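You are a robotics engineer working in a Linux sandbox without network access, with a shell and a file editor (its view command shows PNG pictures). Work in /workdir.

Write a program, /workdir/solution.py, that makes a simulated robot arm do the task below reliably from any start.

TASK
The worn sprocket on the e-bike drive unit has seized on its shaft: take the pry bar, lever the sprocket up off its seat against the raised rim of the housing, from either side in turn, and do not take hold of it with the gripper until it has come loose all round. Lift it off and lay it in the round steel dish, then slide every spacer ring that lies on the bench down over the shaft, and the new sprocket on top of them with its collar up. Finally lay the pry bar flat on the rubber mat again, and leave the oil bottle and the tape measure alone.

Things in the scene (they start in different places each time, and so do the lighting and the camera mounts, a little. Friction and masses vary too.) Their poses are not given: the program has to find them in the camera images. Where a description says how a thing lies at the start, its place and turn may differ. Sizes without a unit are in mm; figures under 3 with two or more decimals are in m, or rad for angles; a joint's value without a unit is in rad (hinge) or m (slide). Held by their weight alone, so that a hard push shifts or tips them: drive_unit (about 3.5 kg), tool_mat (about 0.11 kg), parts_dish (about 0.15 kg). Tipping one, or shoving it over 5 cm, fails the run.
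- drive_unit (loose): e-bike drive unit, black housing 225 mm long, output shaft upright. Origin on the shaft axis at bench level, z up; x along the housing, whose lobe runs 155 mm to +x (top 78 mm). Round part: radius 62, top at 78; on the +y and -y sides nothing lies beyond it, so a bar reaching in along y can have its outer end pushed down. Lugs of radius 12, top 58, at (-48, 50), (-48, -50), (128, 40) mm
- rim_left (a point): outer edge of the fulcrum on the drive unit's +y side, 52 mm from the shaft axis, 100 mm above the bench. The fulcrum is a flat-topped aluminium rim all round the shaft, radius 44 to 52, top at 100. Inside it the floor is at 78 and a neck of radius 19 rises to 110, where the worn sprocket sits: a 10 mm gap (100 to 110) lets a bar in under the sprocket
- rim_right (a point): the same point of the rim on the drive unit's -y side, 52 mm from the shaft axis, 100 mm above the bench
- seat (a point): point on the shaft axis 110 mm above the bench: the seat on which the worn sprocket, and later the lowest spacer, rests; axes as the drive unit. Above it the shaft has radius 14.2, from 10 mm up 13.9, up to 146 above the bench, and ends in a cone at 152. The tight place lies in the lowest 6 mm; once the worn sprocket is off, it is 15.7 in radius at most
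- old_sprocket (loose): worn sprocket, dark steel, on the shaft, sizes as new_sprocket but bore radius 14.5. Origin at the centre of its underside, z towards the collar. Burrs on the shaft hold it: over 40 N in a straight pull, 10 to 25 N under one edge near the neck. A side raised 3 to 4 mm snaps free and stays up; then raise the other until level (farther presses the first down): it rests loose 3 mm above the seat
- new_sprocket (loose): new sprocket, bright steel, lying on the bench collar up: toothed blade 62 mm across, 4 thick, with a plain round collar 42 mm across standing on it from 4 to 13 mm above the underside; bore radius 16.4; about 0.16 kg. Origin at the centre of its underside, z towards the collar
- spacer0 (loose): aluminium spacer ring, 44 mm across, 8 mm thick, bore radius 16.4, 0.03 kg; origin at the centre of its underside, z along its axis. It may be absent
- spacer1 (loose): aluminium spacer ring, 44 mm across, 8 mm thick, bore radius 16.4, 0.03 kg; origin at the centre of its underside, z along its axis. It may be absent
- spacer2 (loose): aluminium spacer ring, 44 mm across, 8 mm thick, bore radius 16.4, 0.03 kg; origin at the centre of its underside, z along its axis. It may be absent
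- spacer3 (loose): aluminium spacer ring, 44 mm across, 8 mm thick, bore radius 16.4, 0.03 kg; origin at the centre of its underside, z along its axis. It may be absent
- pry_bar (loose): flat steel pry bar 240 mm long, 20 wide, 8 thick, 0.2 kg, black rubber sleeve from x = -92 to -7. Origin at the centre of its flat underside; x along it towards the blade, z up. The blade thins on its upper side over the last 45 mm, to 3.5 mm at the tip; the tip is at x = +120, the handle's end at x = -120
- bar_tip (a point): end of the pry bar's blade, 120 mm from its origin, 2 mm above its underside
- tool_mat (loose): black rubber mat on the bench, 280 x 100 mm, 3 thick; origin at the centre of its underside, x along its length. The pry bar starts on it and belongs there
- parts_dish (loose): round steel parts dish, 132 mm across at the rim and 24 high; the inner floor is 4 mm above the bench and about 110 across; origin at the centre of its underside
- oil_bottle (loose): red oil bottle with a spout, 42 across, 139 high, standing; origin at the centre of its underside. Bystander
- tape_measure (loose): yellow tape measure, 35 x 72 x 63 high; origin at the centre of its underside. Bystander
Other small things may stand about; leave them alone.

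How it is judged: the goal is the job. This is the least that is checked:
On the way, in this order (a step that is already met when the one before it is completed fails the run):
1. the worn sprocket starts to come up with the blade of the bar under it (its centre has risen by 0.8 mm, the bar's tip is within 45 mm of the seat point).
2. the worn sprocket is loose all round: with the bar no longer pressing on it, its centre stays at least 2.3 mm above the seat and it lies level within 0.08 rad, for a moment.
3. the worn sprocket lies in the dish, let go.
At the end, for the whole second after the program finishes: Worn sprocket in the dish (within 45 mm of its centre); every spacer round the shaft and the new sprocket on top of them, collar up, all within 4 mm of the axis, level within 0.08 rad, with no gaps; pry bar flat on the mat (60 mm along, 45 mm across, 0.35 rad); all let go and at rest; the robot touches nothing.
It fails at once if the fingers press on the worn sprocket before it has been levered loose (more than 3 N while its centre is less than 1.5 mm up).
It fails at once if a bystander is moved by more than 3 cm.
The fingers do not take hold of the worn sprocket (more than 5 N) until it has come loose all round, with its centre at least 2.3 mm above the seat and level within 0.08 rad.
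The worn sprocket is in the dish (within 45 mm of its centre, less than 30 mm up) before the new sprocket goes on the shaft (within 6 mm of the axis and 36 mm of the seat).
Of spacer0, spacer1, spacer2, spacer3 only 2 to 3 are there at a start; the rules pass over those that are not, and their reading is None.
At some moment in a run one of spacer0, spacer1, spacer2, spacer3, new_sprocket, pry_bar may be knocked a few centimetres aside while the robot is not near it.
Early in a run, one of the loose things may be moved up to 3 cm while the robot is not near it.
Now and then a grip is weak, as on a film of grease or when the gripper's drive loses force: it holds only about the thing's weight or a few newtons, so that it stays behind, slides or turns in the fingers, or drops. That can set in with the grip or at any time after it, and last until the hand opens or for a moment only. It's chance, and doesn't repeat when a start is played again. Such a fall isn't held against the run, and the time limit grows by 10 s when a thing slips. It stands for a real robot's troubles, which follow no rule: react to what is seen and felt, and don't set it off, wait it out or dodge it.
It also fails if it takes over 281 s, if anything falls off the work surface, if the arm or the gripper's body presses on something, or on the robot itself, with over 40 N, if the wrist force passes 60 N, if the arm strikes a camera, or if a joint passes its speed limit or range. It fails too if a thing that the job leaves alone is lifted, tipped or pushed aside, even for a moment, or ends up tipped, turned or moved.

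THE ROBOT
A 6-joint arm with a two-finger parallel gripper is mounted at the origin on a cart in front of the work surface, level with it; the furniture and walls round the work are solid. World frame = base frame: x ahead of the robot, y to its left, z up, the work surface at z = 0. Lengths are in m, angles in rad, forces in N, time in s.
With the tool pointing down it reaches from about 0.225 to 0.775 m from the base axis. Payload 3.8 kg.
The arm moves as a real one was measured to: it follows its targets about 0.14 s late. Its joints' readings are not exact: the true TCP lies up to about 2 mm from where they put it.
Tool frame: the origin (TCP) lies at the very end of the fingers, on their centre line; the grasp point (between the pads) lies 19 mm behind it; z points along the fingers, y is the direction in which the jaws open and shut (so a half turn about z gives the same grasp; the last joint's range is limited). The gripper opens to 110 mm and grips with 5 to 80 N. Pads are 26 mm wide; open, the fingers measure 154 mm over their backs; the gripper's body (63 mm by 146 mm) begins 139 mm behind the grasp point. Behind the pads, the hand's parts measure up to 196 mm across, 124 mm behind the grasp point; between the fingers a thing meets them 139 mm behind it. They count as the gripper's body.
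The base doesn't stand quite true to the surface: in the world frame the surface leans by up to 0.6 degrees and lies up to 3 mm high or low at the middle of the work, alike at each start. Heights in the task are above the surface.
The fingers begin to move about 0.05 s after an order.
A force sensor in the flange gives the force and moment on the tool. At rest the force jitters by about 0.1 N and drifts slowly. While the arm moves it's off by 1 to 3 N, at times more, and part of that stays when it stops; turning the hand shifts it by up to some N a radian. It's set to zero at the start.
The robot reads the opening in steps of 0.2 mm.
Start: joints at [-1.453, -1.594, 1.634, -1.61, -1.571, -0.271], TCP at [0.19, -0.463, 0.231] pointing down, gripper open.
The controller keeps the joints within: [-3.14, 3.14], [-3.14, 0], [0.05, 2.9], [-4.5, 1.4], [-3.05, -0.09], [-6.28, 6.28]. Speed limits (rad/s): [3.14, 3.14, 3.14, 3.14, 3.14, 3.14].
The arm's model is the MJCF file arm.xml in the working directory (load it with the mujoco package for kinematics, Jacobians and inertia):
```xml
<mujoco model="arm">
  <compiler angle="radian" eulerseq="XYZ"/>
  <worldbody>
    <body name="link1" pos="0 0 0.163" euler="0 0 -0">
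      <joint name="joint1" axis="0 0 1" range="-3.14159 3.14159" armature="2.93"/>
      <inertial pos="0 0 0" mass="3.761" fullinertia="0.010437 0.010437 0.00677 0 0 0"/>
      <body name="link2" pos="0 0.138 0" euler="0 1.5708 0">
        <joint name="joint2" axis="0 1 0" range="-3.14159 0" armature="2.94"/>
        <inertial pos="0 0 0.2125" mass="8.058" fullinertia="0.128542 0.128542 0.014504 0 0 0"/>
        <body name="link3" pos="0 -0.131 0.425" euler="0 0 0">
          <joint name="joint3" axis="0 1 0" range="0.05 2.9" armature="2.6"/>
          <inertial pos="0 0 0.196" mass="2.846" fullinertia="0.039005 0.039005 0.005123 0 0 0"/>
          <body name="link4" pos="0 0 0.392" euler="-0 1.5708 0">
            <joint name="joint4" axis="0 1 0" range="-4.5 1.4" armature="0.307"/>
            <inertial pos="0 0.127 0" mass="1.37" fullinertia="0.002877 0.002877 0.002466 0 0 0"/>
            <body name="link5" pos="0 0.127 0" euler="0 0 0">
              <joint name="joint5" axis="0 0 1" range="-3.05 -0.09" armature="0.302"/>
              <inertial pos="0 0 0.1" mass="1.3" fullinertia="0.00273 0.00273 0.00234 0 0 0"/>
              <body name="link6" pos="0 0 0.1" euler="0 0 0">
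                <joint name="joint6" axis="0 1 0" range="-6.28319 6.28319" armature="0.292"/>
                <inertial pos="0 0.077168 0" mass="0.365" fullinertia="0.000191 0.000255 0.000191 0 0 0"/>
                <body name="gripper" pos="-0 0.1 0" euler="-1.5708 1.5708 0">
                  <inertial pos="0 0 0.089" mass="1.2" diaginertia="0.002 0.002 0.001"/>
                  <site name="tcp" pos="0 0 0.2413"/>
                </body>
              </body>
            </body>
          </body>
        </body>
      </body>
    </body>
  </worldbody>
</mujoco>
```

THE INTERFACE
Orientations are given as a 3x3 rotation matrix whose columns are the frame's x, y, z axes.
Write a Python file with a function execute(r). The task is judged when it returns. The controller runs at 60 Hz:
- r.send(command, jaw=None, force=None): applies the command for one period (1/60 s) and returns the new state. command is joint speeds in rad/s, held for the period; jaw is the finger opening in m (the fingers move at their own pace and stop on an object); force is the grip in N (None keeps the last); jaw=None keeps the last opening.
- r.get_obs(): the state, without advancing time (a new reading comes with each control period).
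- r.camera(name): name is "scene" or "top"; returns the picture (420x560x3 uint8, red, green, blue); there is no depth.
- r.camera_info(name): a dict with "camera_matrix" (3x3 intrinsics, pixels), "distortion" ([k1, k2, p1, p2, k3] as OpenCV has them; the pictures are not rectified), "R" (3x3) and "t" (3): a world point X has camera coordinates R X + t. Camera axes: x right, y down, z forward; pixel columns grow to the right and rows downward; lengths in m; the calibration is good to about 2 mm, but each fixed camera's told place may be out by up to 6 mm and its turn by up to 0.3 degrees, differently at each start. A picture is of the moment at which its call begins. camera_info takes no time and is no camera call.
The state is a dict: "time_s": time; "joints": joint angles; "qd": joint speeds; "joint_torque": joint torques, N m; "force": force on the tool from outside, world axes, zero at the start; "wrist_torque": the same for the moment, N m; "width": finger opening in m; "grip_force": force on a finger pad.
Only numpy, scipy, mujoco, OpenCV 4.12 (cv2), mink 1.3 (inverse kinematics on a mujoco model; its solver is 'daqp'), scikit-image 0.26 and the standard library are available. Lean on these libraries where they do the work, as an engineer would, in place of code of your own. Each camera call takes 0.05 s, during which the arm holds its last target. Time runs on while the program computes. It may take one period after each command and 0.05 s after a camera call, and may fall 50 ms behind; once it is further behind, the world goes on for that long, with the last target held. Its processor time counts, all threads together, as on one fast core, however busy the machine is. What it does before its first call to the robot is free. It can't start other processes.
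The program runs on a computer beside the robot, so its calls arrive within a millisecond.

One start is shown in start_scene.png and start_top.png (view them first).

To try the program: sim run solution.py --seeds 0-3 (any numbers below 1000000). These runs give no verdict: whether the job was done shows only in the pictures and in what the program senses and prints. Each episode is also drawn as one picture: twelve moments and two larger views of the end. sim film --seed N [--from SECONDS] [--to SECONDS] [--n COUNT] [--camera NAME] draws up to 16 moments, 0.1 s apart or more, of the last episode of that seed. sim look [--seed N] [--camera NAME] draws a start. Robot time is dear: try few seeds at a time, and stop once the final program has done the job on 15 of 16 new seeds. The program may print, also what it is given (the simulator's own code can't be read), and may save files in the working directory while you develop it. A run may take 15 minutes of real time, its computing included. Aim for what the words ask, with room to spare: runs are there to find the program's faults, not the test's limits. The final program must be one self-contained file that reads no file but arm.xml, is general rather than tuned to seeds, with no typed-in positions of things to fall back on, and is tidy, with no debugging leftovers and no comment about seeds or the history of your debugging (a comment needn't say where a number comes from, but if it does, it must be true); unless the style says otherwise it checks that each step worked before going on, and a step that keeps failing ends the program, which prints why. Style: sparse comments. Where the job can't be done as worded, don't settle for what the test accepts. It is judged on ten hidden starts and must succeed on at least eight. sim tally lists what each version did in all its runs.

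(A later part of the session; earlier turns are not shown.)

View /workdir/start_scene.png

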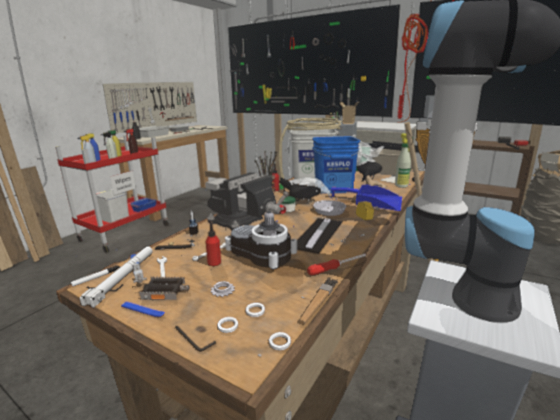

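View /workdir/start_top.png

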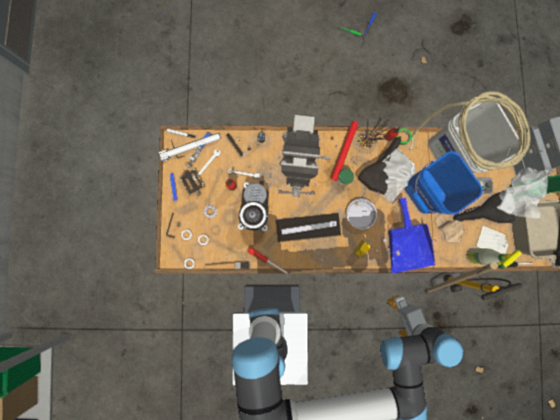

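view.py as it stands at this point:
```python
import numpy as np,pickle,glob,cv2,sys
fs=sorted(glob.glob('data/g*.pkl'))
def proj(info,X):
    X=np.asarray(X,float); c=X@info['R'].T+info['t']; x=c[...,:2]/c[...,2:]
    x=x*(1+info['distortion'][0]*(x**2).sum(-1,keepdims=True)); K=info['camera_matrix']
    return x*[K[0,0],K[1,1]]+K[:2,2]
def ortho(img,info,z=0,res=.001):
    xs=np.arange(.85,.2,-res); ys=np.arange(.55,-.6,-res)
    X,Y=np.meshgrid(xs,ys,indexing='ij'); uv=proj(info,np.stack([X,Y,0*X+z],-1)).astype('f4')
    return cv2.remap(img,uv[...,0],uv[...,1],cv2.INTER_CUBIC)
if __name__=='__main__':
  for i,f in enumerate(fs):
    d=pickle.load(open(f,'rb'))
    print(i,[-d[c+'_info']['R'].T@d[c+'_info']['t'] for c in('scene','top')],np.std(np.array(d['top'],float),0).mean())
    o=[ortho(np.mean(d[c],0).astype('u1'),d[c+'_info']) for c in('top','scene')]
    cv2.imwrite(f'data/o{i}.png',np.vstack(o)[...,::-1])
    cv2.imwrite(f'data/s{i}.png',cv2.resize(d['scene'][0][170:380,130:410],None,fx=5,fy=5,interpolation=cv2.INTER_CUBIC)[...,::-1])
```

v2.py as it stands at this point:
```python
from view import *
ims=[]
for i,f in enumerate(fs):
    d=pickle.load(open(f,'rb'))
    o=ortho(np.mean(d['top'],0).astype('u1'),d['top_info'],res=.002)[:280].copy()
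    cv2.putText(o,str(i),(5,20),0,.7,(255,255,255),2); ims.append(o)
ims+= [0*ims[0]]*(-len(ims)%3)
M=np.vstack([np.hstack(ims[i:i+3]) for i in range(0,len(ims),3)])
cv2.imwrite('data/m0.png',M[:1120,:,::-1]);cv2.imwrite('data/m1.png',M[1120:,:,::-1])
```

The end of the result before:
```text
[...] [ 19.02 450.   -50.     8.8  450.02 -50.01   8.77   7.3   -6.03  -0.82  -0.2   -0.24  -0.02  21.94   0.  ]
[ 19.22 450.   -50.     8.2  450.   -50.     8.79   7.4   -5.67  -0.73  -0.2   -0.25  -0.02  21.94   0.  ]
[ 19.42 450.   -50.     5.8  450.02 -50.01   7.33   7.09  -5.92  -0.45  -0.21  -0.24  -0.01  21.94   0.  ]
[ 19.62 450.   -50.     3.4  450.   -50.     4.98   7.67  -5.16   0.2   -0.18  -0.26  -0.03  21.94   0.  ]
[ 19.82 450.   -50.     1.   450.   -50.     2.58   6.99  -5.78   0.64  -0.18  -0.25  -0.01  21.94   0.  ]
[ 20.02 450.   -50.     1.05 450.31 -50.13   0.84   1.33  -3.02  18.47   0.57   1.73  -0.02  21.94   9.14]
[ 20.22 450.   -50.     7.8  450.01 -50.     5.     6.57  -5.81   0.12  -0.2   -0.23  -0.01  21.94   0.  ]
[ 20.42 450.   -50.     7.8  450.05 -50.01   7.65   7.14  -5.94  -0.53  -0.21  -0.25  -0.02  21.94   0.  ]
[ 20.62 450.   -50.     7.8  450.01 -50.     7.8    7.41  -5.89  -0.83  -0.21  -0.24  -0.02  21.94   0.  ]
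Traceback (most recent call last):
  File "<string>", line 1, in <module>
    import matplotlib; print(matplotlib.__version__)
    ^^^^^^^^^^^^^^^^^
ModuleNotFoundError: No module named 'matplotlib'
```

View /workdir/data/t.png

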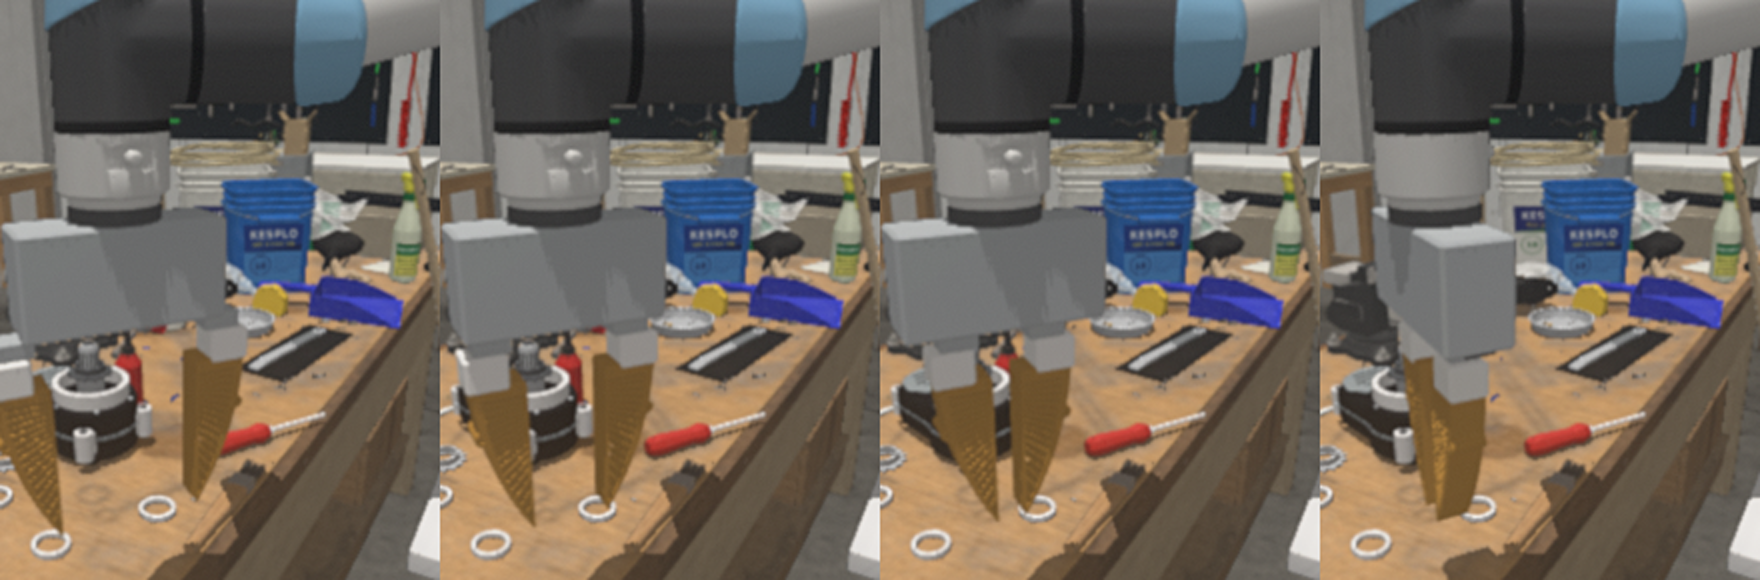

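```bash
cd /workdir; cat > p0_head.py <<'E'
"""Swap the sprocket on an e-bike drive unit: pry, lift off, restack, tidy up."""
from dataclasses import dataclass

import cv2
import mujoco
import numpy as np
from scipy import ndimage, optimize
from scipy.spatial.transform import Rotation

cv2.setNumThreads(1)

DT = 1 / 60
UP = np.array([0.0, 0.0, 1.0])
VIEW_X, VIEW_Y = (0.24, 0.88), (-0.62, 0.62)  # part of the bench that is searched

RIM_R, RIM_Z, NECK_R, SEAT_Z = 0.052, 0.100, 0.019, 0.110
SHAFT_D, SHAFT_TOP = 0.0278, 0.152
LUGS = np.array([[-0.048, 0.050], [-0.048, -0.050], [0.128, 0.040]])
SPACER_D, SPACER_H = 0.044, 0.008
COLLAR_D, BLADE_D, BLADE_H, SPROCKET_H = 0.042, 0.062, 0.004, 0.013
BAR_HALF, BAR_W, BAR_H, MAT_H, DISH_FLOOR = 0.120, 0.020, 0.008, 0.003, 0.004


class Failure(Exception):
    """A step did not work."""


def heading(angle):
    return np.array([np.cos(angle), np.sin(angle), 0.0])


def at(point, z):
    return np.array([point[0], point[1], z])


def wrap(angle, period=2 * np.pi):
    return (angle + period / 2) % period - period / 2


def flat_distance(a, b):
    return np.linalg.norm(np.asarray(a)[..., :2] - np.asarray(b)[..., :2], axis=-1)


E
cat > p1_vision.py <<'E'
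# ---------------------------------------------------------------- vision

class Camera:
    def __init__(self, info):
        self.K, self.R = np.array(info["camera_matrix"]), np.array(info["R"])
        self.distortion = np.array(info["distortion"])
        self.centre = -self.R.T @ info["t"]
        self.image = None

    def project(self, points):
        c = (points - self.centre) @ self.R.T
        x, y = c[..., 0] / c[..., 2], c[..., 1] / c[..., 2]
        k1, k2, p1, p2, k3 = self.distortion
        r2 = x * x + y * y
        radial = 1 + r2 * (k1 + r2 * (k2 + r2 * k3))
        u = x * radial + 2 * p1 * x * y + p2 * (r2 + 2 * x * x)
        v = y * radial + 2 * p2 * x * y + p1 * (r2 + 2 * y * y)
        return self.K[0, 0] * u + self.K[0, 2], self.K[1, 1] * v + self.K[1, 2]

    def sample(self, points):
        """Colours seen at a two-dimensional array of world points."""
        u, v = self.project(points)
        return cv2.remap(self.image, u.astype("f4"), v.astype("f4"), cv2.INTER_CUBIC,
                         borderMode=cv2.BORDER_REPLICATE)

    def at_height(self, point, z):
        """The point at height z on the same line of sight."""
        ray = point - self.centre
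        return self.centre + ray * (z - self.centre[2]) / ray[2]


class Plan:
    """A camera's picture laid onto the level plane at height z."""

    def __init__(self, camera, z, step=0.002):
        self.step = step
        x, y = np.meshgrid(np.arange(*VIEW_X, step), np.arange(*VIEW_Y, step), indexing="ij")
        self.points = np.stack([x, y, np.full_like(x, z)], -1)
        self.rgb = np.maximum(camera.sample(self.points), 1)
        rows, cols = x.shape
        self.wood = np.median(self.rgb[rows // 4:-rows // 4:3, ::3].reshape(-1, 3), axis=0)

    def foreign(self, rgb=None):
        """0 on bare wood, lit or shaded, to 1 on anything of another hue."""
        rgb = self.rgb if rgb is None else np.maximum(rgb, 1)
        hue = rgb / rgb.sum(-1, keepdims=True) - self.wood / self.wood.sum()
        return np.clip((np.linalg.norm(hue, axis=-1) - 0.04) / 0.08, 0, 1).astype("f4")

    def match_round(self, values, profile, radius):
        n = round(radius / self.step)
        template = profile(np.hypot(*np.mgrid[-n:n + 1, -n:n + 1]) * self.step)
        score = cv2.matchTemplate(np.ascontiguousarray(values, "f4"), template.astype("f4"),
                                  cv2.TM_CCOEFF_NORMED)
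        return np.pad(score, n)

    def peak(self, score):
        return self.points[np.unravel_index(np.argmax(score), score.shape)].copy()

    def search_turned(self, values, scorer, angles):
        """(score, place, angle) per angle; scorer sees the picture with that angle along rows."""
        rows, cols = values.shape
        found = []
        for angle in angles:
            c, s = np.cos(angle), np.sin(angle)
            size = int(abs(c) * cols + abs(s) * rows), int(abs(c) * rows + abs(s) * cols)
            turn = np.array([[c, s], [-s, c]])
            shift = np.array([cols, rows]) / 2 - turn @ size / 2
            turned = cv2.warpAffine(values, np.c_[turn, shift], size,
                                    flags=cv2.INTER_LINEAR | cv2.WARP_INVERSE_MAP)
            _, best, _, cell = cv2.minMaxLoc(scorer(turned))
            col, row = turn @ cell + shift
            found.append((best, self.points[0, 0] + self.step * np.array([row, col, 0]), angle))
        return sorted(found, key=lambda f: -f[0])


def band(r, inner, outer, blur):
    return 0.5 * (np.tanh((r - inner) / blur) - np.tanh((r - outer) / blur))


def polar(centre, radii, count=32):
    angles = np.arange(count) * 2 * np.pi / count
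    spokes = np.stack([np.cos(angles), np.sin(angles), 0 * angles], -1)
    return centre + np.asarray(radii)[:, None, None] * spokes


def fit_ring(camera, centre, inner, outer):
    """Centre of a bright ring near the given one."""
    points = polar(centre, np.arange(inner - 0.007, outer + 0.007, 0.001), 48)
    seen = camera.sample(points)[..., 2]
    low, high = np.percentile(seen, [10, 90])
    seen = (seen - low) / (high - low + 1e-6)

    def residual(v):
        ring = band(flat_distance(points, centre[:2] + v[:2] / 1e3), inner, outer, 0.003)
        return (v[2] + v[3] * ring - seen).ravel()

    fit = optimize.least_squares(residual, [0, 0, 0, 1.2], loss="cauchy", f_scale=0.2,
                                 max_nfev=15)
    return centre + at(fit.x / 1e3, 0)


def find_unit(camera, bench):
    """Centre of the rim's top, and the direction of the lobe."""
    plan = Plan(camera, bench + RIM_Z)
    score = plan.match_round(plan.rgb[..., 2], lambda r: band(r, 0.044, RIM_R, 0.003), 0.058)
    if score.max() < 0.45:
        raise Failure("the drive unit is not in sight")
    rim = fit_ring(camera, plan.peak(score), 0.044, RIM_R)
    count = 240
    lobe = plan.foreign(camera.sample(polar(rim - 0.022 * UP, np.arange(0.08, 0.15, 0.005), count)))
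    score = ndimage.uniform_filter1d(lobe.mean(0), count // 8, mode="wrap")
    for lug in LUGS:
        ring = polar(rim - 0.042 * UP, np.hypot(*lug) + np.array([-0.005, 0, 0.005]), count)
        bright = ndimage.gaussian_filter1d(camera.sample(ring)[..., 2].mean(0), 2, mode="wrap")
        score += np.roll(bright, -round(np.arctan2(lug[1], lug[0]) * count / 2 / np.pi)) / 600
    return rim, wrap(np.argmax(score) * 2 * np.pi / count)


def find_dish(camera, bench):
    plan = Plan(camera, bench + 0.015, 0.003)
    steel = plan.foreign() * np.clip(plan.rgb[..., 2] / plan.wood[2] - 0.5, 0, 1)
    steel[plan.rgb[..., 2] > 1.4 * plan.rgb[..., 0]] = 0
    score = plan.match_round(steel, lambda r: band(r, -1, 0.066, 0.003), 0.078)
    if score.max() < 0.5:
        raise Failure("the dish is not in sight")
    return plan.peak(score)


def find_mat(camera, bench):
    plan = Plan(camera, bench + MAT_H, 0.004)
    dark = np.clip((0.6 - plan.rgb.max(-1) / plan.wood[0]) / 0.15, 0, 1).astype("f4")
    kernel = np.full((76, 31), -1.0, "f4")
    kernel[3:-3, 3:-3] = 1.0
    kernel[8:-8, 8:-8] = 0.1
    kernel /= kernel[kernel > 0].sum()

    def scorer(image):
        return cv2.filter2D(image, -1, kernel)

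    _, _, angle = plan.search_turned(dark, scorer, np.arange(0, np.pi, 0.1))[0]
    score, place, angle = plan.search_turned(dark, scorer, angle + np.arange(-2, 3) * 0.025)[0]
    if score < 0.4:
        raise Failure("the mat is not in sight")
    return place, angle


def find_bystanders(camera, bench):
    """Oil bottle and tape measure as upright cylinders (x, y, radius, height)."""
    found = []
    for name, z, radius, height in (("red", 0.06, 0.023, 0.139), ("yellow", 0.04, 0.040, 0.063)):
        plan = Plan(camera, bench + z, 0.003)
        red, green, blue = np.moveaxis(plan.rgb, -1, 0)
        if name == "red":
            mask = (red > 2.2 * green) & (red > 2 * blue) & (red > 50)
        else:
            mask = (green > 3 * blue) & (green > 0.72 * red) & (green > 70)
        labels, count = ndimage.label(ndimage.binary_closing(mask, iterations=2))
        for label in range(1, count + 1):
            blob = plan.points[labels == label][:, :2]
            if len(blob) > 60:
                centre, size, _ = cv2.minAreaRect(blob.astype("f4"))
                if max(size) < 3.4 * radius and min(size) > 0.028:
                    found.append((*centre, radius, height))
    return found


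@dataclass
class Ring:
    place: np.ndarray
    toothed: bool
    score: float


def find_rings(camera, level):
    """Spacers and bright sprockets lying flat at the given level, the clearest first."""
    plan = Plan(camera, level + 0.007)
    blue = plan.rgb[..., 2]
    score = np.maximum(plan.match_round(blue, lambda r: band(r, 0.0164, 0.022, 0.003), 0.026),
                       plan.match_round(blue, lambda r: band(r, 0.0164, 0.028, 0.003), 0.032))
    rings = []
    while score.max() > 0.4:
        place, clarity = plan.peak(score), score.max()
        score[flat_distance(plan.points, place) < 0.025] = 0
        seen = camera.sample(polar(place, [0.004, 0.009, 0.0195, 0.026, 0.037]))[..., 2]
        hole = np.median(seen[:2])
        body = np.median(seen[2]) - hole
        even = np.percentile(seen[2], 15) - np.percentile(seen[:2], 85)
        if body < 0.35 * hole or even < 0.35 * body or np.median(seen[4]) - hole > 0.4 * body:
            continue
        toothed = np.percentile(seen[3], 35) - hole > 0.4 * body
        place = fit_ring(camera, place, 0.0164, 0.028 if toothed else 0.022)
        rings.append(Ring(place, bool(toothed), clarity))
    return rings


E
cat > p2_bar.py <<'E'
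@dataclass
class Bar:
    centre: np.ndarray  # middle of the top face
    yaw: float
    pitch: float = 0.0  # blade up
    score: float = 0.0

    def axis(self):
        return heading(self.yaw) * np.cos(self.pitch) + UP * np.sin(self.pitch)

    def grid(self, along, across):
        side = heading(self.yaw + np.pi / 2)
        return self.centre + along[:, None, None] * self.axis() + across[None, :, None] * side


def bar_likeness(camera, bar):
    """Correlation of the picture with bright steel, a duller sleeve and plain surroundings."""
    along, across = np.arange(-0.136, 0.137, 0.004), np.arange(-0.020, 0.021, 0.002)
    seen = np.log(np.maximum(camera.sample(bar.grid(along, across))[..., 2], 0) + 60)
    ridge = seen - np.maximum(seen[:, :2].mean(1), seen[:, -2:].mean(1))[:, None]
    ridge = np.maximum(ridge, -0.1)
    strip = band(across, -BAR_W / 2, BAR_W / 2, 0.003)
    length = band(along, -BAR_HALF, BAR_HALF, 0.003)
    sleeve = band(along, -0.092, -0.007, 0.003)
    model = np.outer(length - 0.35 * sleeve, strip)
    if ridge.std() < 1e-3:
        return 0.0
    return np.corrcoef(ridge.ravel(), model.ravel())[0, 1]


def find_bar(camera, level):
    """Candidates for the bar lying flat at about the given level, the best first."""
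    plan = Plan(camera, level + BAR_H, 0.004)

    def scorer(image):
        mean = cv2.blur(image, (4, 6))
        ridge = np.clip(mean - np.maximum(np.roll(mean, 5, 1), np.roll(mean, -5, 1)), 0, 0.45)
        return cv2.blur(ridge, (1, 60))

    blue = np.log(plan.rgb[..., 2] + 60).astype("f4")
    blue -= np.median(blue)
    bars, tried = [], []
    for _, place, angle in plan.search_turned(blue, scorer, np.arange(0, np.pi, 0.05)):
        if len(tried) == 3:
            break
        if any(flat_distance(place, p) < 0.06 and abs(wrap(angle - a, np.pi)) < 0.3
               for p, a in tried):
            continue
        tried.append((place, angle))
        starts = [Bar(place + slide * heading(angle), yaw) for yaw in (angle, angle + np.pi)
                  for slide in np.arange(-0.064, 0.065, 0.008)]
        bars.append(fit_bar([camera], max(starts, key=lambda b: bar_likeness(camera, b))))
    return sorted(bars, key=lambda b: -b.score)


def fit_bar(cameras, start):
    """Refine a bar's pose; with two cameras its height and pitch as well."""
    count = 3 if len(cameras) == 1 else 5

    def pose(v):
        x, y, yaw, z, pitch = np.r_[v, np.zeros(5 - count)]
        return Bar(start.centre + np.array([x, y, z]) / 1e3, start.yaw + yaw / 100,
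                   start.pitch + pitch / 100)

    fit = optimize.minimize(lambda v: -np.mean([bar_likeness(c, pose(v)) for c in cameras]),
                            np.zeros(count), method="Nelder-Mead",
                            options=dict(initial_simplex=3 * np.eye(count + 1, count, -1),
                                         xatol=0.2, fatol=1e-3, maxfev=60 * count))
    bar = pose(fit.x)
    bar.score = -fit.fun
    return bar


E
cat > tv.py <<'E'
import pickle,glob,time,sys
exec(open('p0_head.py').read()+open('p1_vision.py').read()+open('p2_bar.py').read())
np.set_printoptions(precision=3,suppress=True)
ims=[]
for i,f in enumerate(sorted(glob.glob('data/g*.pkl'))):
    d=pickle.load(open(f,'rb')); c=Camera(d['top_info']); c.image=np.mean(d['top'][:2],0).astype('f4')
    T=[time.process_time()]
    def t(x): T.append(time.process_time()); return x
    rim,yaw=t(find_unit(c,0)); dish=t(find_dish(c,0)); mat,ma=t(find_mat(c,0)); by=t(find_bystanders(c,0)); rings=t(find_rings(c,0)); bars=t(find_bar(c,.003))
    print(i,rim,round(yaw,2),[(int(r.toothed),round(float(r.score),2)) for r in rings],[round(float(b.score),2) for b in bars],len(by),np.diff(T).round(2))
    P=Plan(c,0); o=np.clip(P.rgb,0,255).astype('u1')[::-1,::-1].copy()
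    def px(p):
        p=c.at_height(np.array(p),0); return (int(o.shape[1]-1-round((p[1]-VIEW_Y[0])/.002)),int(o.shape[0]-1-round((p[0]-VIEW_X[0])/.002)))
    cv2.line(o,px(rim),px(rim+.15*heading(yaw)),(255,0,0)); cv2.circle(o,px(dish),33,(0,0,255))
    cv2.line(o,px(mat-.14*heading(ma)),px(mat+.14*heading(ma)),(0,255,0))
    for b in by: cv2.circle(o,px([b[0],b[1],.05]),int(b[2]/.002)+2,(0,255,255))
    for r in rings: cv2.circle(o,px(r.place),4,(255,0,0) if r.toothed else (0,0,255),-1)
    b=bars[0]; cv2.line(o,px(b.centre-.12*b.axis()),px(b.centre+.12*b.axis()),(255,0,255)); cv2.circle(o,px(b.centre+.12*b.axis()),3,(255,0,255))
    ims.append(o[10:290])
ims+= [0*ims[0]]*(-len(ims)%3)
M=np.vstack([np.hstack(ims[i:i+3]) for i in range(0,len(ims),3)])
cv2.imwrite('data/m0.png',M[:,:,::-1])
E
OPENBLAS_NUM_THREADS=1 python tv.py
```

View /workdir/data/m0.png

```text
0 [0.585 0.143 0.1  ] -0.26 [(0, 0.95), (1, 0.94), (0, 0.93), (0, 0.92)] [0.94, 0.68, 0.63] 2 [0.04 0.02 0.23 0.03 0.29 0.19]
1 [0.495 0.049 0.1  ] 0.08 [(1, 0.93), (0, 0.92), (0, 0.91), (0, 0.91)] [0.93, 0.69, 0.69] 2 [0.04 0.02 0.22 0.02 0.3  0.21]
2 [0.523 0.157 0.1  ] 0.31 [(0, 0.94), (0, 0.93), (1, 0.93), (0, 0.92)] [0.91, 0.72, 0.68] 2 [0.04 0.02 0.23 0.02 0.29 0.2 ]
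3 [0.489 0.007 0.1  ] -0.26 [(0, 0.93), (0, 0.93), (1, 0.89)] [0.93, 0.68, 0.67] 2 [0.04 0.02 0.24 0.03 0.26 0.18]
4 [0.572 0.155 0.1  ] -0.13 [(1, 0.95), (0, 0.92), (0, 0.92)] [0.92, 0.66, 0.65] 2 [0.04 0.02 0.25 0.03 0.31 0.19]
5 [0.528 0.151 0.1  ] -0.13 [(1, 0.94), (0, 0.93), (0, 0.91), (0, 0.91)] [0.95, 0.73, 0.67] 1 [0.04 0.02 0.24 0.02 0.25 0.2 ]
6 [0.507 0.174 0.1  ] -0.26 [(1, 0.94), (0, 0.93), (0, 0.91)] [0.87, 0.7, 0.65] 2 [0.04 0.02 0.23 0.03 0.27 0.22]
7 [0.475 0.21  0.1  ] -0.24 [(0, 0.95), (0, 0.93), (1, 0.91), (0, 0.89)] [0.94, 0.66, 0.66] 2 [0.04 0.02 0.25 0.03 0.3  0.2 ]
8 [0.528 0.096 0.1  ] -0.16 [(1, 0.96), (0, 0.92), (0, 0.91)] [0.93, 0.69, 0.68] 2 [0.04 0.02 0.24 0.03 0.24 0.2 ]
9 [0.531 0.166 0.1  ] 0.21 [(0, 0.95), (1, 0.94), (0, 0.94), (0, 0.93)] [0.92, 0.72, 0.67] 2 [0.04 0.02 0.26 0.03 0.32 0.22]
10 [0.564 0.094 0.1  ] 0.18 [(0, 0.94), (0, 0.93), (0, 0.93), (1, 0.92)] [0.94, 0.94, 0.7] 2 [0.04 0.02 0.23 0.02 0.28 0.24]
11 [0.489 0.079 0.1  ] -0.29 [(0, 0.93), (0, 0.92), (1, 0.91), (0, 0.87)] [0.94, 0.91, 0.68] 2 [0.04 0.02 0.24 0.03 0.29 0.22]
12 [0.504 0.13  0.1  ] -0.16 [(0, 0.93), (1, 0.93), (0, 0.92), (0, 0.92)] [0.93, 0.93, 0.69] 2 [0.04 0.02 0.24 0.03 0.28 0.2 ]
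13 [0.578 0.1   0.1  ] -0.1 [(0, 0.93), (0, 0.93), (1, 0.92), (0, 0.81)] [0.95, 0.69, 0.65] 2 [0.04 0.02 0.24 0.02 0.27 0.17]
14 [0.591 0.106 0.1  ] 0.26 [(1, 0.95), (0, 0.93), (0, 0.91)] [0.92, 0.69, 0.67] 2 [0.04 0.02 0.21 0.02 0.22 0.17]
15 [0.515 0.235 0.1  ] -0.24 [(1, 0.94), (0, 0.93), (0, 0.93), (0, 0.93)] [0.91, 0.66, 0.64] 2 [0.04 0.02 0.21 0.03 0.25 0.15]
16 [0.569 0.111 0.1  ] -0.03 [(1, 0.96), (0, 0.93), (0, 0.93), (0, 0.92)] [0.95, 0.67, 0.65] 2 [0.04 0.02 0.21 0.02 0.23 0.21]
17 [0.581 0.178 0.1  ] -0.05 [(1, 0.94), (0, 0.93), (0, 0.92), (0, 0.91)] [0.94, 0.73, 0.68] 2 [0.05 0.02 0.24 0.03 0.32 0.18]
18 [0.53  0.086 0.1  ] -0.24 [(1, 0.95), (0, 0.93), (0, 0.92), (0, 0.92)] [0.88, 0.68, 0.65] 2 [0.04 0.02 0.25 0.02 0.29 0.17]
19 [0.504 0.242 0.1  ] -0.24 [(1, 0.93), (0, 0.93), (0, 0.92)] [0.95, 0.67, 0.67] 2 [0.04 0.01 0.21 0.02 0.27 0.17]
```

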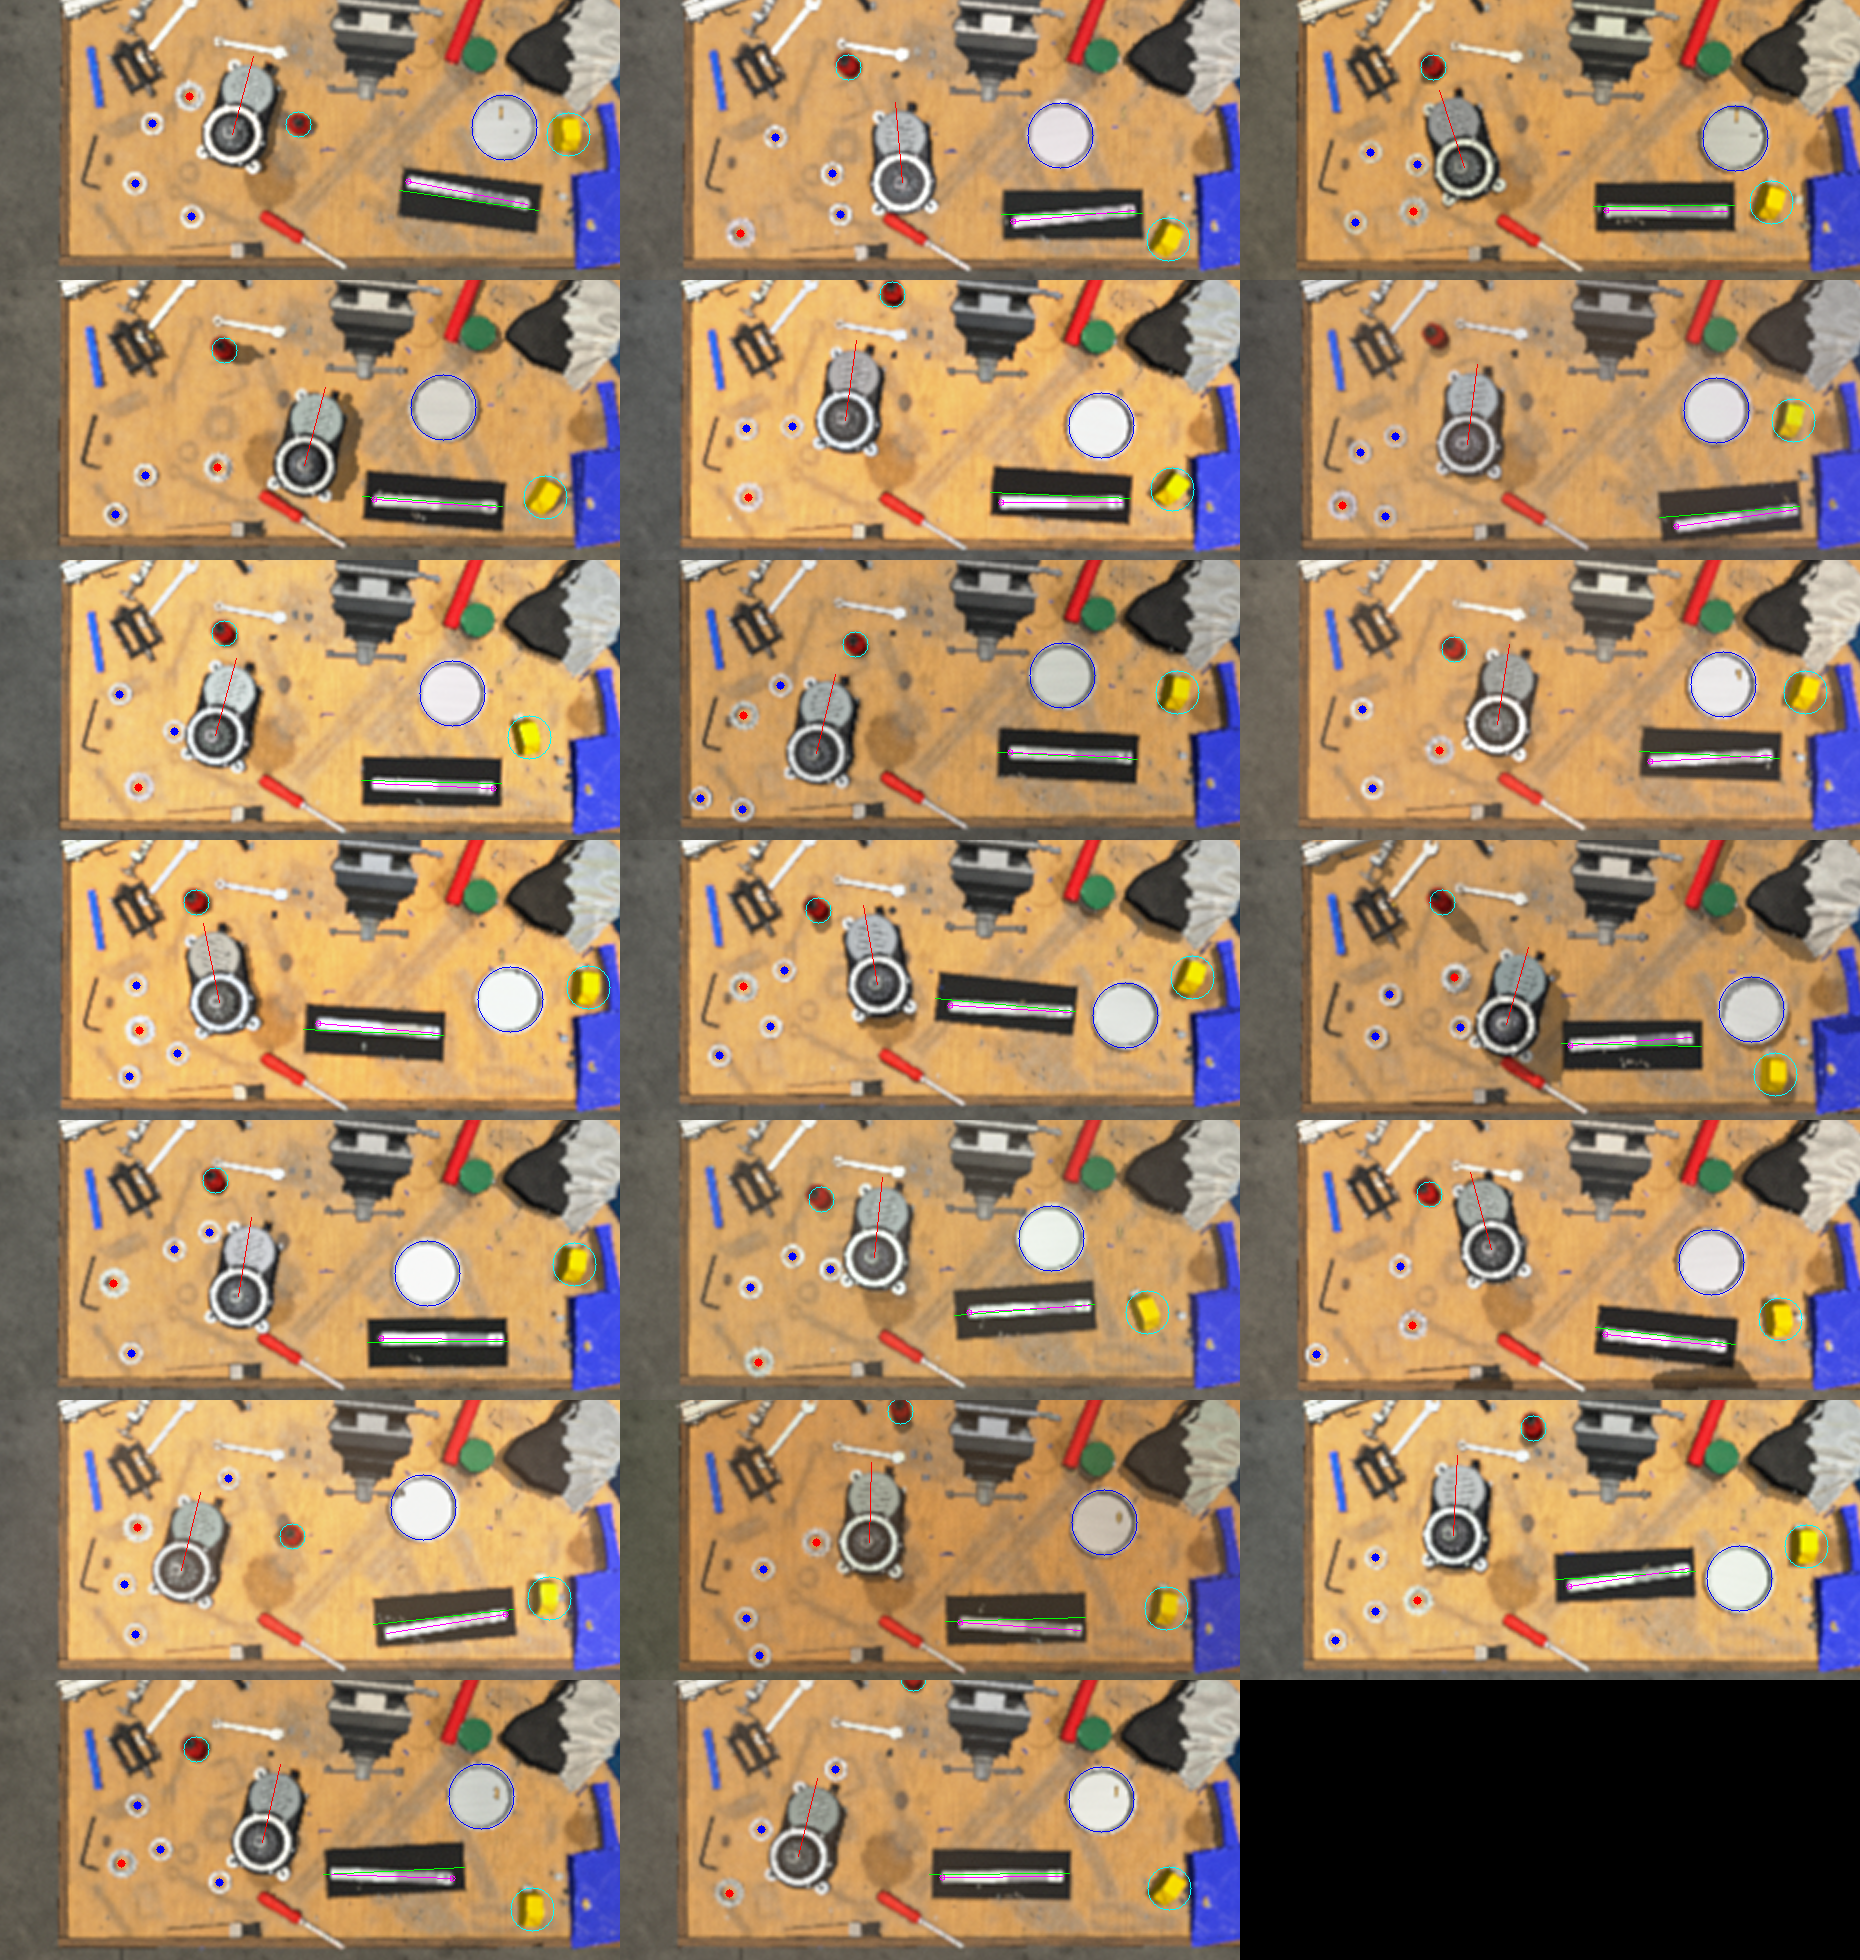

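```bash
cd /workdir; python - <<'E'
s=open('p1_vision.py').read()
s=s.replace("mask = (red > 2.2 * green) & (red > 2 * blue) & (red > 50)","mask = (red > 1.5 * green) & (red - green > 0.75 * (red - blue)) & (red > 50)")
open('p1_vision.py','w').write(s)
s=open('p2_bar.py').read()
s=s.replace("""        starts = [Bar(place + slide * heading(angle), yaw) for yaw in (angle, angle + np.pi)
                  for slide in np.arange(-0.064, 0.065, 0.008)]
        bars.append(fit_bar([camera], max(starts, key=lambda b: bar_likeness(camera, b))))
""","""        starts = [Bar(place + slide * heading(angle), yaw) for yaw in (angle, angle + np.pi)
                  for slide in np.arange(-0.064, 0.065, 0.008)]
        bar = max(starts, key=lambda b: bar_likeness(camera, b))
        along, across = np.arange(0.02, 0.07, 0.004), np.array([-0.004, 0, 0.004])
        steel, sleeve = (camera.sample(bar.grid(way * along, across)).mean() for way in (1, -1))
        if sleeve > steel:
            bar.yaw += np.pi
        bars.append(fit_bar([camera], bar))
""")
open('p2_bar.py','w').write(s)
E
OPENBLAS_NUM_THREADS=1 python tv.py | cut -c1-130
cat > p3_arm.py <<'E'
# ---------------------------------------------------------------- arm

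def hand_frame(yaw, tilt=0.0):
    """Fingers down, tool x along yaw; tilt raises tool x."""
    return Rotation.from_euler("ZYX", [yaw, -tilt, np.pi]).as_matrix()


class Arm:
    def __init__(self, robot):
        self.model = mujoco.MjModel.from_xml_path("arm.xml")
        self.data = mujoco.MjData(self.model)
        self.robot = robot
        self.obs = robot.get_obs()
        self.joints = np.array(self.obs["joints"])
        self.target, frame = self.forward(self.joints)
        self.yaw, self.tilt = np.arctan2(frame[1, 0], frame[0, 0]), 0.0
        self.jaw, self.squeeze = self.obs["width"], 20.0
        self.wrenches = []

    def forward(self, joints):
        self.data.qpos[:] = joints
        mujoco.mj_kinematics(self.model, self.data)
        return self.data.site_xpos[0].copy(), self.data.site_xmat[0].reshape(3, 3).copy()

    def inverse(self, place, frame):
        joints, jacobian = self.joints.copy(), np.zeros((6, 6))
        for _ in range(2):
            now, turn = self.forward(joints)
            mujoco.mj_comPos(self.model, self.data)
            mujoco.mj_jacSite(self.model, self.data, jacobian[:3], jacobian[3:], 0)
            error = np.r_[place - now, Rotation.from_matrix(frame @ turn.T).as_rotvec()]
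            joints += np.linalg.solve(jacobian.T @ jacobian + 1e-6 * np.eye(6), jacobian.T @ error)
        return np.clip(joints, *self.model.jnt_range.T)

    @property
    def place(self):
        return self.forward(self.obs["joints"])[0]

    @property
    def width(self):
        return self.obs["width"]

    def step(self):
        speed = (self.inverse(self.target, hand_frame(self.yaw, self.tilt)) - self.joints) / DT
        speed /= max(1.0, np.abs(speed).max() / 2.5)
        self.joints += speed * DT
        self.obs = self.robot.send(speed, self.jaw, self.squeeze)
        self.wrenches.append(np.r_[self.obs["force"], self.obs["wrist_torque"]])

    def wait(self, seconds):
        for _ in range(round(seconds / DT)):
            self.step()

    def wrench(self, count=3):
        return np.mean(self.wrenches[-count:], axis=0)

    def rest(self):
        """Come to a stop and return the wrist reading there."""
        self.wait(0.35)
        return self.wrench(8)

    def move(self, place, yaw=None, tilt=0.0, speed=0.35):
        start = np.r_[self.target, self.yaw, self.tilt]
        change = np.r_[place, self.yaw if yaw is None else yaw, tilt] - start
        length, turn = np.linalg.norm(change[:3]), np.abs(change[3:]).max()
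        duration = max(1.5 * length / speed, np.sqrt(4 * length), 0.8 * turn, np.sqrt(turn), 0.1)
        for s in np.linspace(0, 1, round(duration / DT) + 1)[1:]:
            pose = start + s * s * (3 - 2 * s) * change
            self.target, self.yaw, self.tilt = pose[:3], pose[3], pose[4]
            self.step()

    def probe(self, direction, distance, speed, force=3.0, moment=np.inf, pads=False):
        """Creep until something is felt; stay there and return the place, or None."""
        zero, start = self.rest(), self.target.copy()
        for i in range(1, round((distance / speed + 0.25) / DT)):
            self.target = start + direction * min(distance, i * DT * speed)
            self.step()
            load = self.wrench(2) - zero
            if (-load[:3] @ direction > force or np.linalg.norm(load[3:]) > moment
                    or pads and self.obs["grip_force"] > 0.3):
                self.target = start + direction * ((self.place - start) @ direction)
                return self.target.copy()
        return None

    def set_jaw(self, opening, squeeze=20.0):
        self.jaw, self.squeeze = opening, squeeze
        self.wait(0.15)
        for _ in range(90):
            before = self.width
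            self.wait(0.05)
            if abs(self.width - before) < 1e-4:
                break

    def close_until_touch(self, speed=0.03):
        """Shut gently until a pad feels something; return the opening there."""
        self.jaw, self.squeeze = self.width, 5.0
        while self.obs["grip_force"] < 0.3 and self.jaw > 0.002:
            self.jaw -= speed * DT
            self.step()
        return self.width

    def grip(self, squeeze):
        self.close_until_touch(0.05)
        self.set_jaw(0.0, squeeze)
        self.wait(0.1)
        return self.width


E
cat > rec.py <<'E'

import pickle as _pk, time as _tm
class _Rec:
    def __init__(s,r): s.r=r; s.L=[]; s.I=[]; s.info={c:r.camera_info(c) for c in('top','scene')}; s.M=[]
    def send(s,v,j=None,f=None):
        o=s.r.send(v,j,f); s.L.append(np.r_[o['time_s'],o['joints'],o['force'],o['wrist_torque'],o['width'],o['grip_force']]); return o
    def get_obs(s): return s.r.get_obs()
    def camera_info(s,n): return s.r.camera_info(n)
    def camera(s,n):
        t=s.r.get_obs()['time_s']; i=s.r.camera(n); s.I.append((t,n,i)); return i
_ex=execute
def execute(r):
    global REC
    REC=R=_Rec(r); np.set_printoptions(precision=4,suppress=True,linewidth=200)
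    try: _ex(R)
    finally:
        fn='data/r%d.pkl'%(_tm.time_ns()//1000%10**10); print('log',fn)
        _pk.dump(dict(L=np.array(R.L),I=R.I,info=R.info,M=R.M),open(fn,'wb'))
E
cat > e2p.py <<'E'
def execute(r):
    a=Arm(r); top=Camera(r.camera_info('top')); top.image=np.mean([r.camera('top') for _ in range(2)],0).astype('f4')
    rim,uy=find_unit(top,0); print(rim,uy)
    p=rim.copy(); a.jaw=.06
    a.move(at(p,.2),uy+np.pi/2)
    a.move(at(p,.136))
    for yaw in (uy+np.pi/2,uy+np.pi,uy+np.pi/2):
        a.move(a.target,yaw)
        for k in range(3):
            z=a.rest(); w=a.close_until_touch(); a.wait(.06); f=(a.wrench()-z); side=heading(yaw+np.pi/2)
            print('pinch',w,a.width,f[:3]@side,f[3:]@heading(yaw),a.obs['grip_force'])
            a.jaw=w+.008; 
            off=(w-SHAFT_D)/2
            if off<.0003: break
            a.wait(.1); a.move(a.target+side*off*np.sign(f[:3]@side)); a.jaw=.036
        a.set_jaw(.056)
    print('shaft',a.target,a.target-rim); c=a.target.copy()
    a.set_jaw(.09); a.move(at(c,.11)); h=a.probe(-UP,.02,.01,pads=True); print('rim',h); c[2]=h[2]; bench=c[2]-RIM_Z
    top.centre+=c-top.at_height(rim,c[2])
    a.move(at(c,.2))
    bar=find_bar(top,bench+MAT_H)[0]; print(bar); G=-.025
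    g=bar.centre+G*bar.axis(); a.jaw=.044
    a.move(at(g,.2),bar.yaw%(2*np.pi)); a.move(at(g,.018)); h=a.probe(-UP,.03,.012,pads=True); print('mat',h)
    a.move(h+.0008*UP); print('grip',a.grip(70),a.obs['grip_force']); z=a.rest()
    a.move(at(g,.06)); print('weight',a.rest()-z); a.move(at(g,.18))
    reach=BAR_HALF-G
    for yaw,tmax in ((uy+np.pi/2,.36),(uy+1.5*np.pi,.34)):
        d=heading(yaw); s=c-d*(reach+.039)
        a.move(at(s,.18),yaw); a.move(at(s,c[2]+.008))
        h=a.probe(-UP,.015,.005,moment=.08); print('on rim',h-c)
        a.move(h+.002*UP)
        n=a.probe(d,.03,.008,moment=.25); print('neck',(c-n)@d-reach)
        a.move(n-.002*d); a.move(at(a.target,h[2]))
        piv=at(c-d*RIM_R,h[2]); L=(piv-a.target)@d
        a.rest()
        for _ in range(3): r.camera('scene')
        t0=a.obs['time_s']
        for t in list(np.arange(0,tmax,.06*DT))+[tmax]*30+list(np.arange(tmax,0,-.12*DT)):
            a.tilt=t; a.target=piv-L*(d*np.cos(t)+UP*np.sin(t)); a.step()
        r.M.append((t0,a.obs['time_s'],piv,yaw,L))
        a.tilt=0; a.move(a.target+.0015*UP); a.rest()
        for _ in range(3): r.camera('scene')
        a.move(at(s,a.target[2])); a.move(at(s,.18))
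E
cat p0_head.py p1_vision.py p2_bar.py p3_arm.py e2p.py rec.py > e2.py; sim run e2.py --seeds 1
```

```text
0 [0.585 0.143 0.1  ] -0.26 [(0, 0.95), (1, 0.94), (0, 0.93), (0, 0.92)] [0.94, 0.68, 0.34] 2 [0.05 0.02 0.26 0.03 0.36 0.19]
1 [0.495 0.049 0.1  ] 0.08 [(1, 0.93), (0, 0.92), (0, 0.91), (0, 0.91)] [0.93, 0.69, 0.4] 2 [0.05 0.02 0.25 0.03 0.33 0.21]
2 [0.523 0.157 0.1  ] 0.31 [(0, 0.94), (0, 0.93), (1, 0.93), (0, 0.92)] [0.91, 0.72, 0.68] 2 [0.05 0.02 0.28 0.03 0.33 0.22]
3 [0.489 0.007 0.1  ] -0.26 [(0, 0.93), (0, 0.93), (1, 0.89)] [0.93, 0.67, 0.48] 2 [0.04 0.02 0.22 0.03 0.26 0.17]
4 [0.572 0.155 0.1  ] -0.13 [(1, 0.95), (0, 0.92), (0, 0.92)] [0.92, 0.66, 0.65] 2 [0.04 0.02 0.23 0.02 0.28 0.18]
5 [0.528 0.151 0.1  ] -0.13 [(1, 0.94), (0, 0.93), (0, 0.91), (0, 0.91)] [0.95, 0.73, 0.7] 2 [0.04 0.02 0.24 0.03 0.29 0.21]
6 [0.507 0.174 0.1  ] -0.26 [(1, 0.94), (0, 0.93), (0, 0.91)] [0.94, 0.7, 0.68] 2 [0.04 0.02 0.23 0.03 0.28 0.21]
7 [0.475 0.21  0.1  ] -0.24 [(0, 0.95), (0, 0.93), (1, 0.91), (0, 0.89)] [0.94, 0.66, 0.4] 2 [0.04 0.02 0.21 0.03 0.29 0.21]
8 [0.528 0.096 0.1  ] -0.16 [(1, 0.96), (0, 0.92), (0, 0.91)] [0.93, 0.69, 0.68] 2 [0.04 0.02 0.24 0.03 0.23 0.19]
9 [0.531 0.166 0.1  ] 0.21 [(0, 0.95), (1, 0.94), (0, 0.94), (0, 0.93)] [0.92, 0.72, 0.67] 2 [0.04 0.02 0.24 0.03 0.3  0.19]
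10 [0.564 0.094 0.1  ] 0.18 [(0, 0.94), (0, 0.93), (0, 0.93), (1, 0.92)] [0.94, 0.94, 0.7] 2 [0.04 0.02 0.28 0.04 0.36 0.25]
11 [0.489 0.079 0.1  ] -0.29 [(0, 0.93), (0, 0.92), (1, 0.91), (0, 0.87)] [0.94, 0.91, 0.68] 2 [0.04 0.02 0.25 0.03 0.28 0.2 ]
12 [0.504 0.13  0.1  ] -0.16 [(0, 0.93), (1, 0.93), (0, 0.92), (0, 0.92)] [0.93, 0.93, 0.69] 2 [0.04 0.01 0.24 0.03 0.29 0.21]
13 [0.578 0.1   0.1  ] -0.1 [(0, 0.93), (0, 0.93), (1, 0.92), (0, 0.81)] [0.95, 0.69, 0.65] 2 [0.04 0.02 0.24 0.03 0.32 0.19]
14 [0.591 0.106 0.1  ] 0.26 [(1, 0.95), (0, 0.93), (0, 0.91)] [0.92, 0.69, 0.67] 2 [0.04 0.02 0.23 0.02 0.25 0.19]
15 [0.515 0.235 0.1  ] -0.24 [(1, 0.94), (0, 0.93), (0, 0.93), (0, 0.93)] [0.93, 0.68, 0.64] 2 [0.04 0.02 0.25 0.03 0.27 0.21]
16 [0.569 0.111 0.1  ] -0.03 [(1, 0.96), (0, 0.93), (0, 0.93), (0, 0.92)] [0.95, 0.67, 0.65] 2 [0.04 0.02 0.24 0.03 0.25 0.2 ]
17 [0.581 0.178 0.1  ] -0.05 [(1, 0.94), (0, 0.93), (0, 0.92), (0, 0.91)] [0.94, 0.73, 0.68] 2 [0.04 0.02 0.24 0.03 0.3  0.2 ]
18 [0.53  0.086 0.1  ] -0.24 [(1, 0.95), (0, 0.93), (0, 0.92), (0, 0.92)] [0.94, 0.69, 0.68] 2 [0.04 0.02 0.24 0.03 0.28 0.21]
19 [0.504 0.242 0.1  ] -0.24 [(1, 0.93), (0, 0.93), (0, 0.92)] [0.95, 0.67, 0.38] 2 [0.04 0.02 0.24 0.02 0.31 0.18]
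seed 1: ran (63.6 s, 0.15 s of it while the program computed)
  peaks (forces smoothed over 0.04 s; joint_speed as a share of its limit): {'wrist_N': 4.89, 'joint_speed': 0.59}
  printed:
    [0.523  0.1571 0.1   ] 0.3141592653589793
    pinch 0.030672 0.028968 -3.51414920898541 -1.2061393043215796 2.2778554327487655
    pinch 0.028116 0.026412 -2.604337882693738 -0.9185725493371963 2.2766112403405714
    pinch 0.038127 0.036423 2.876422457140921 0.9979930000970546 1.794425671352542
    pinch 0.028116 0.026412 2.5622813558356072 0.8538380713310677 2.146680862734769
    pinch 0.02769 0.025986 -3.0592907261518882 -1.0195990000931305 3.656228891486535
    shaft [0.5259 0.1527 0.136 ] [ 0.003  -0.0045  0.036 ]
    rim [0.5259 0.1527 0.1002]
    Bar(centre=array([ 0.4402, -0.237 ,  0.0112]), yaw=np.float64(1.561721015398758), pitch=np.float64(0.0), score=np.float64(0.9087555580787895))
    mat [ 0.4399 -0.262   0.0066]
    grip 0.016401 69.92210492491722
    weight [ 0.0559  0.6721 -0.9188  0.0084  0.0396  0.0108]
    on rim [ 0.0569 -0.175   0.0001]
    neck 0.015441341591775043
    on rim [-0.0569  0.175  -0.0016]
    neck 0.013691939750533483
    log data/r6220298366.pkl
seed 1 drawn, picture: /workdir/pics/film_22_1.png
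1 run
```

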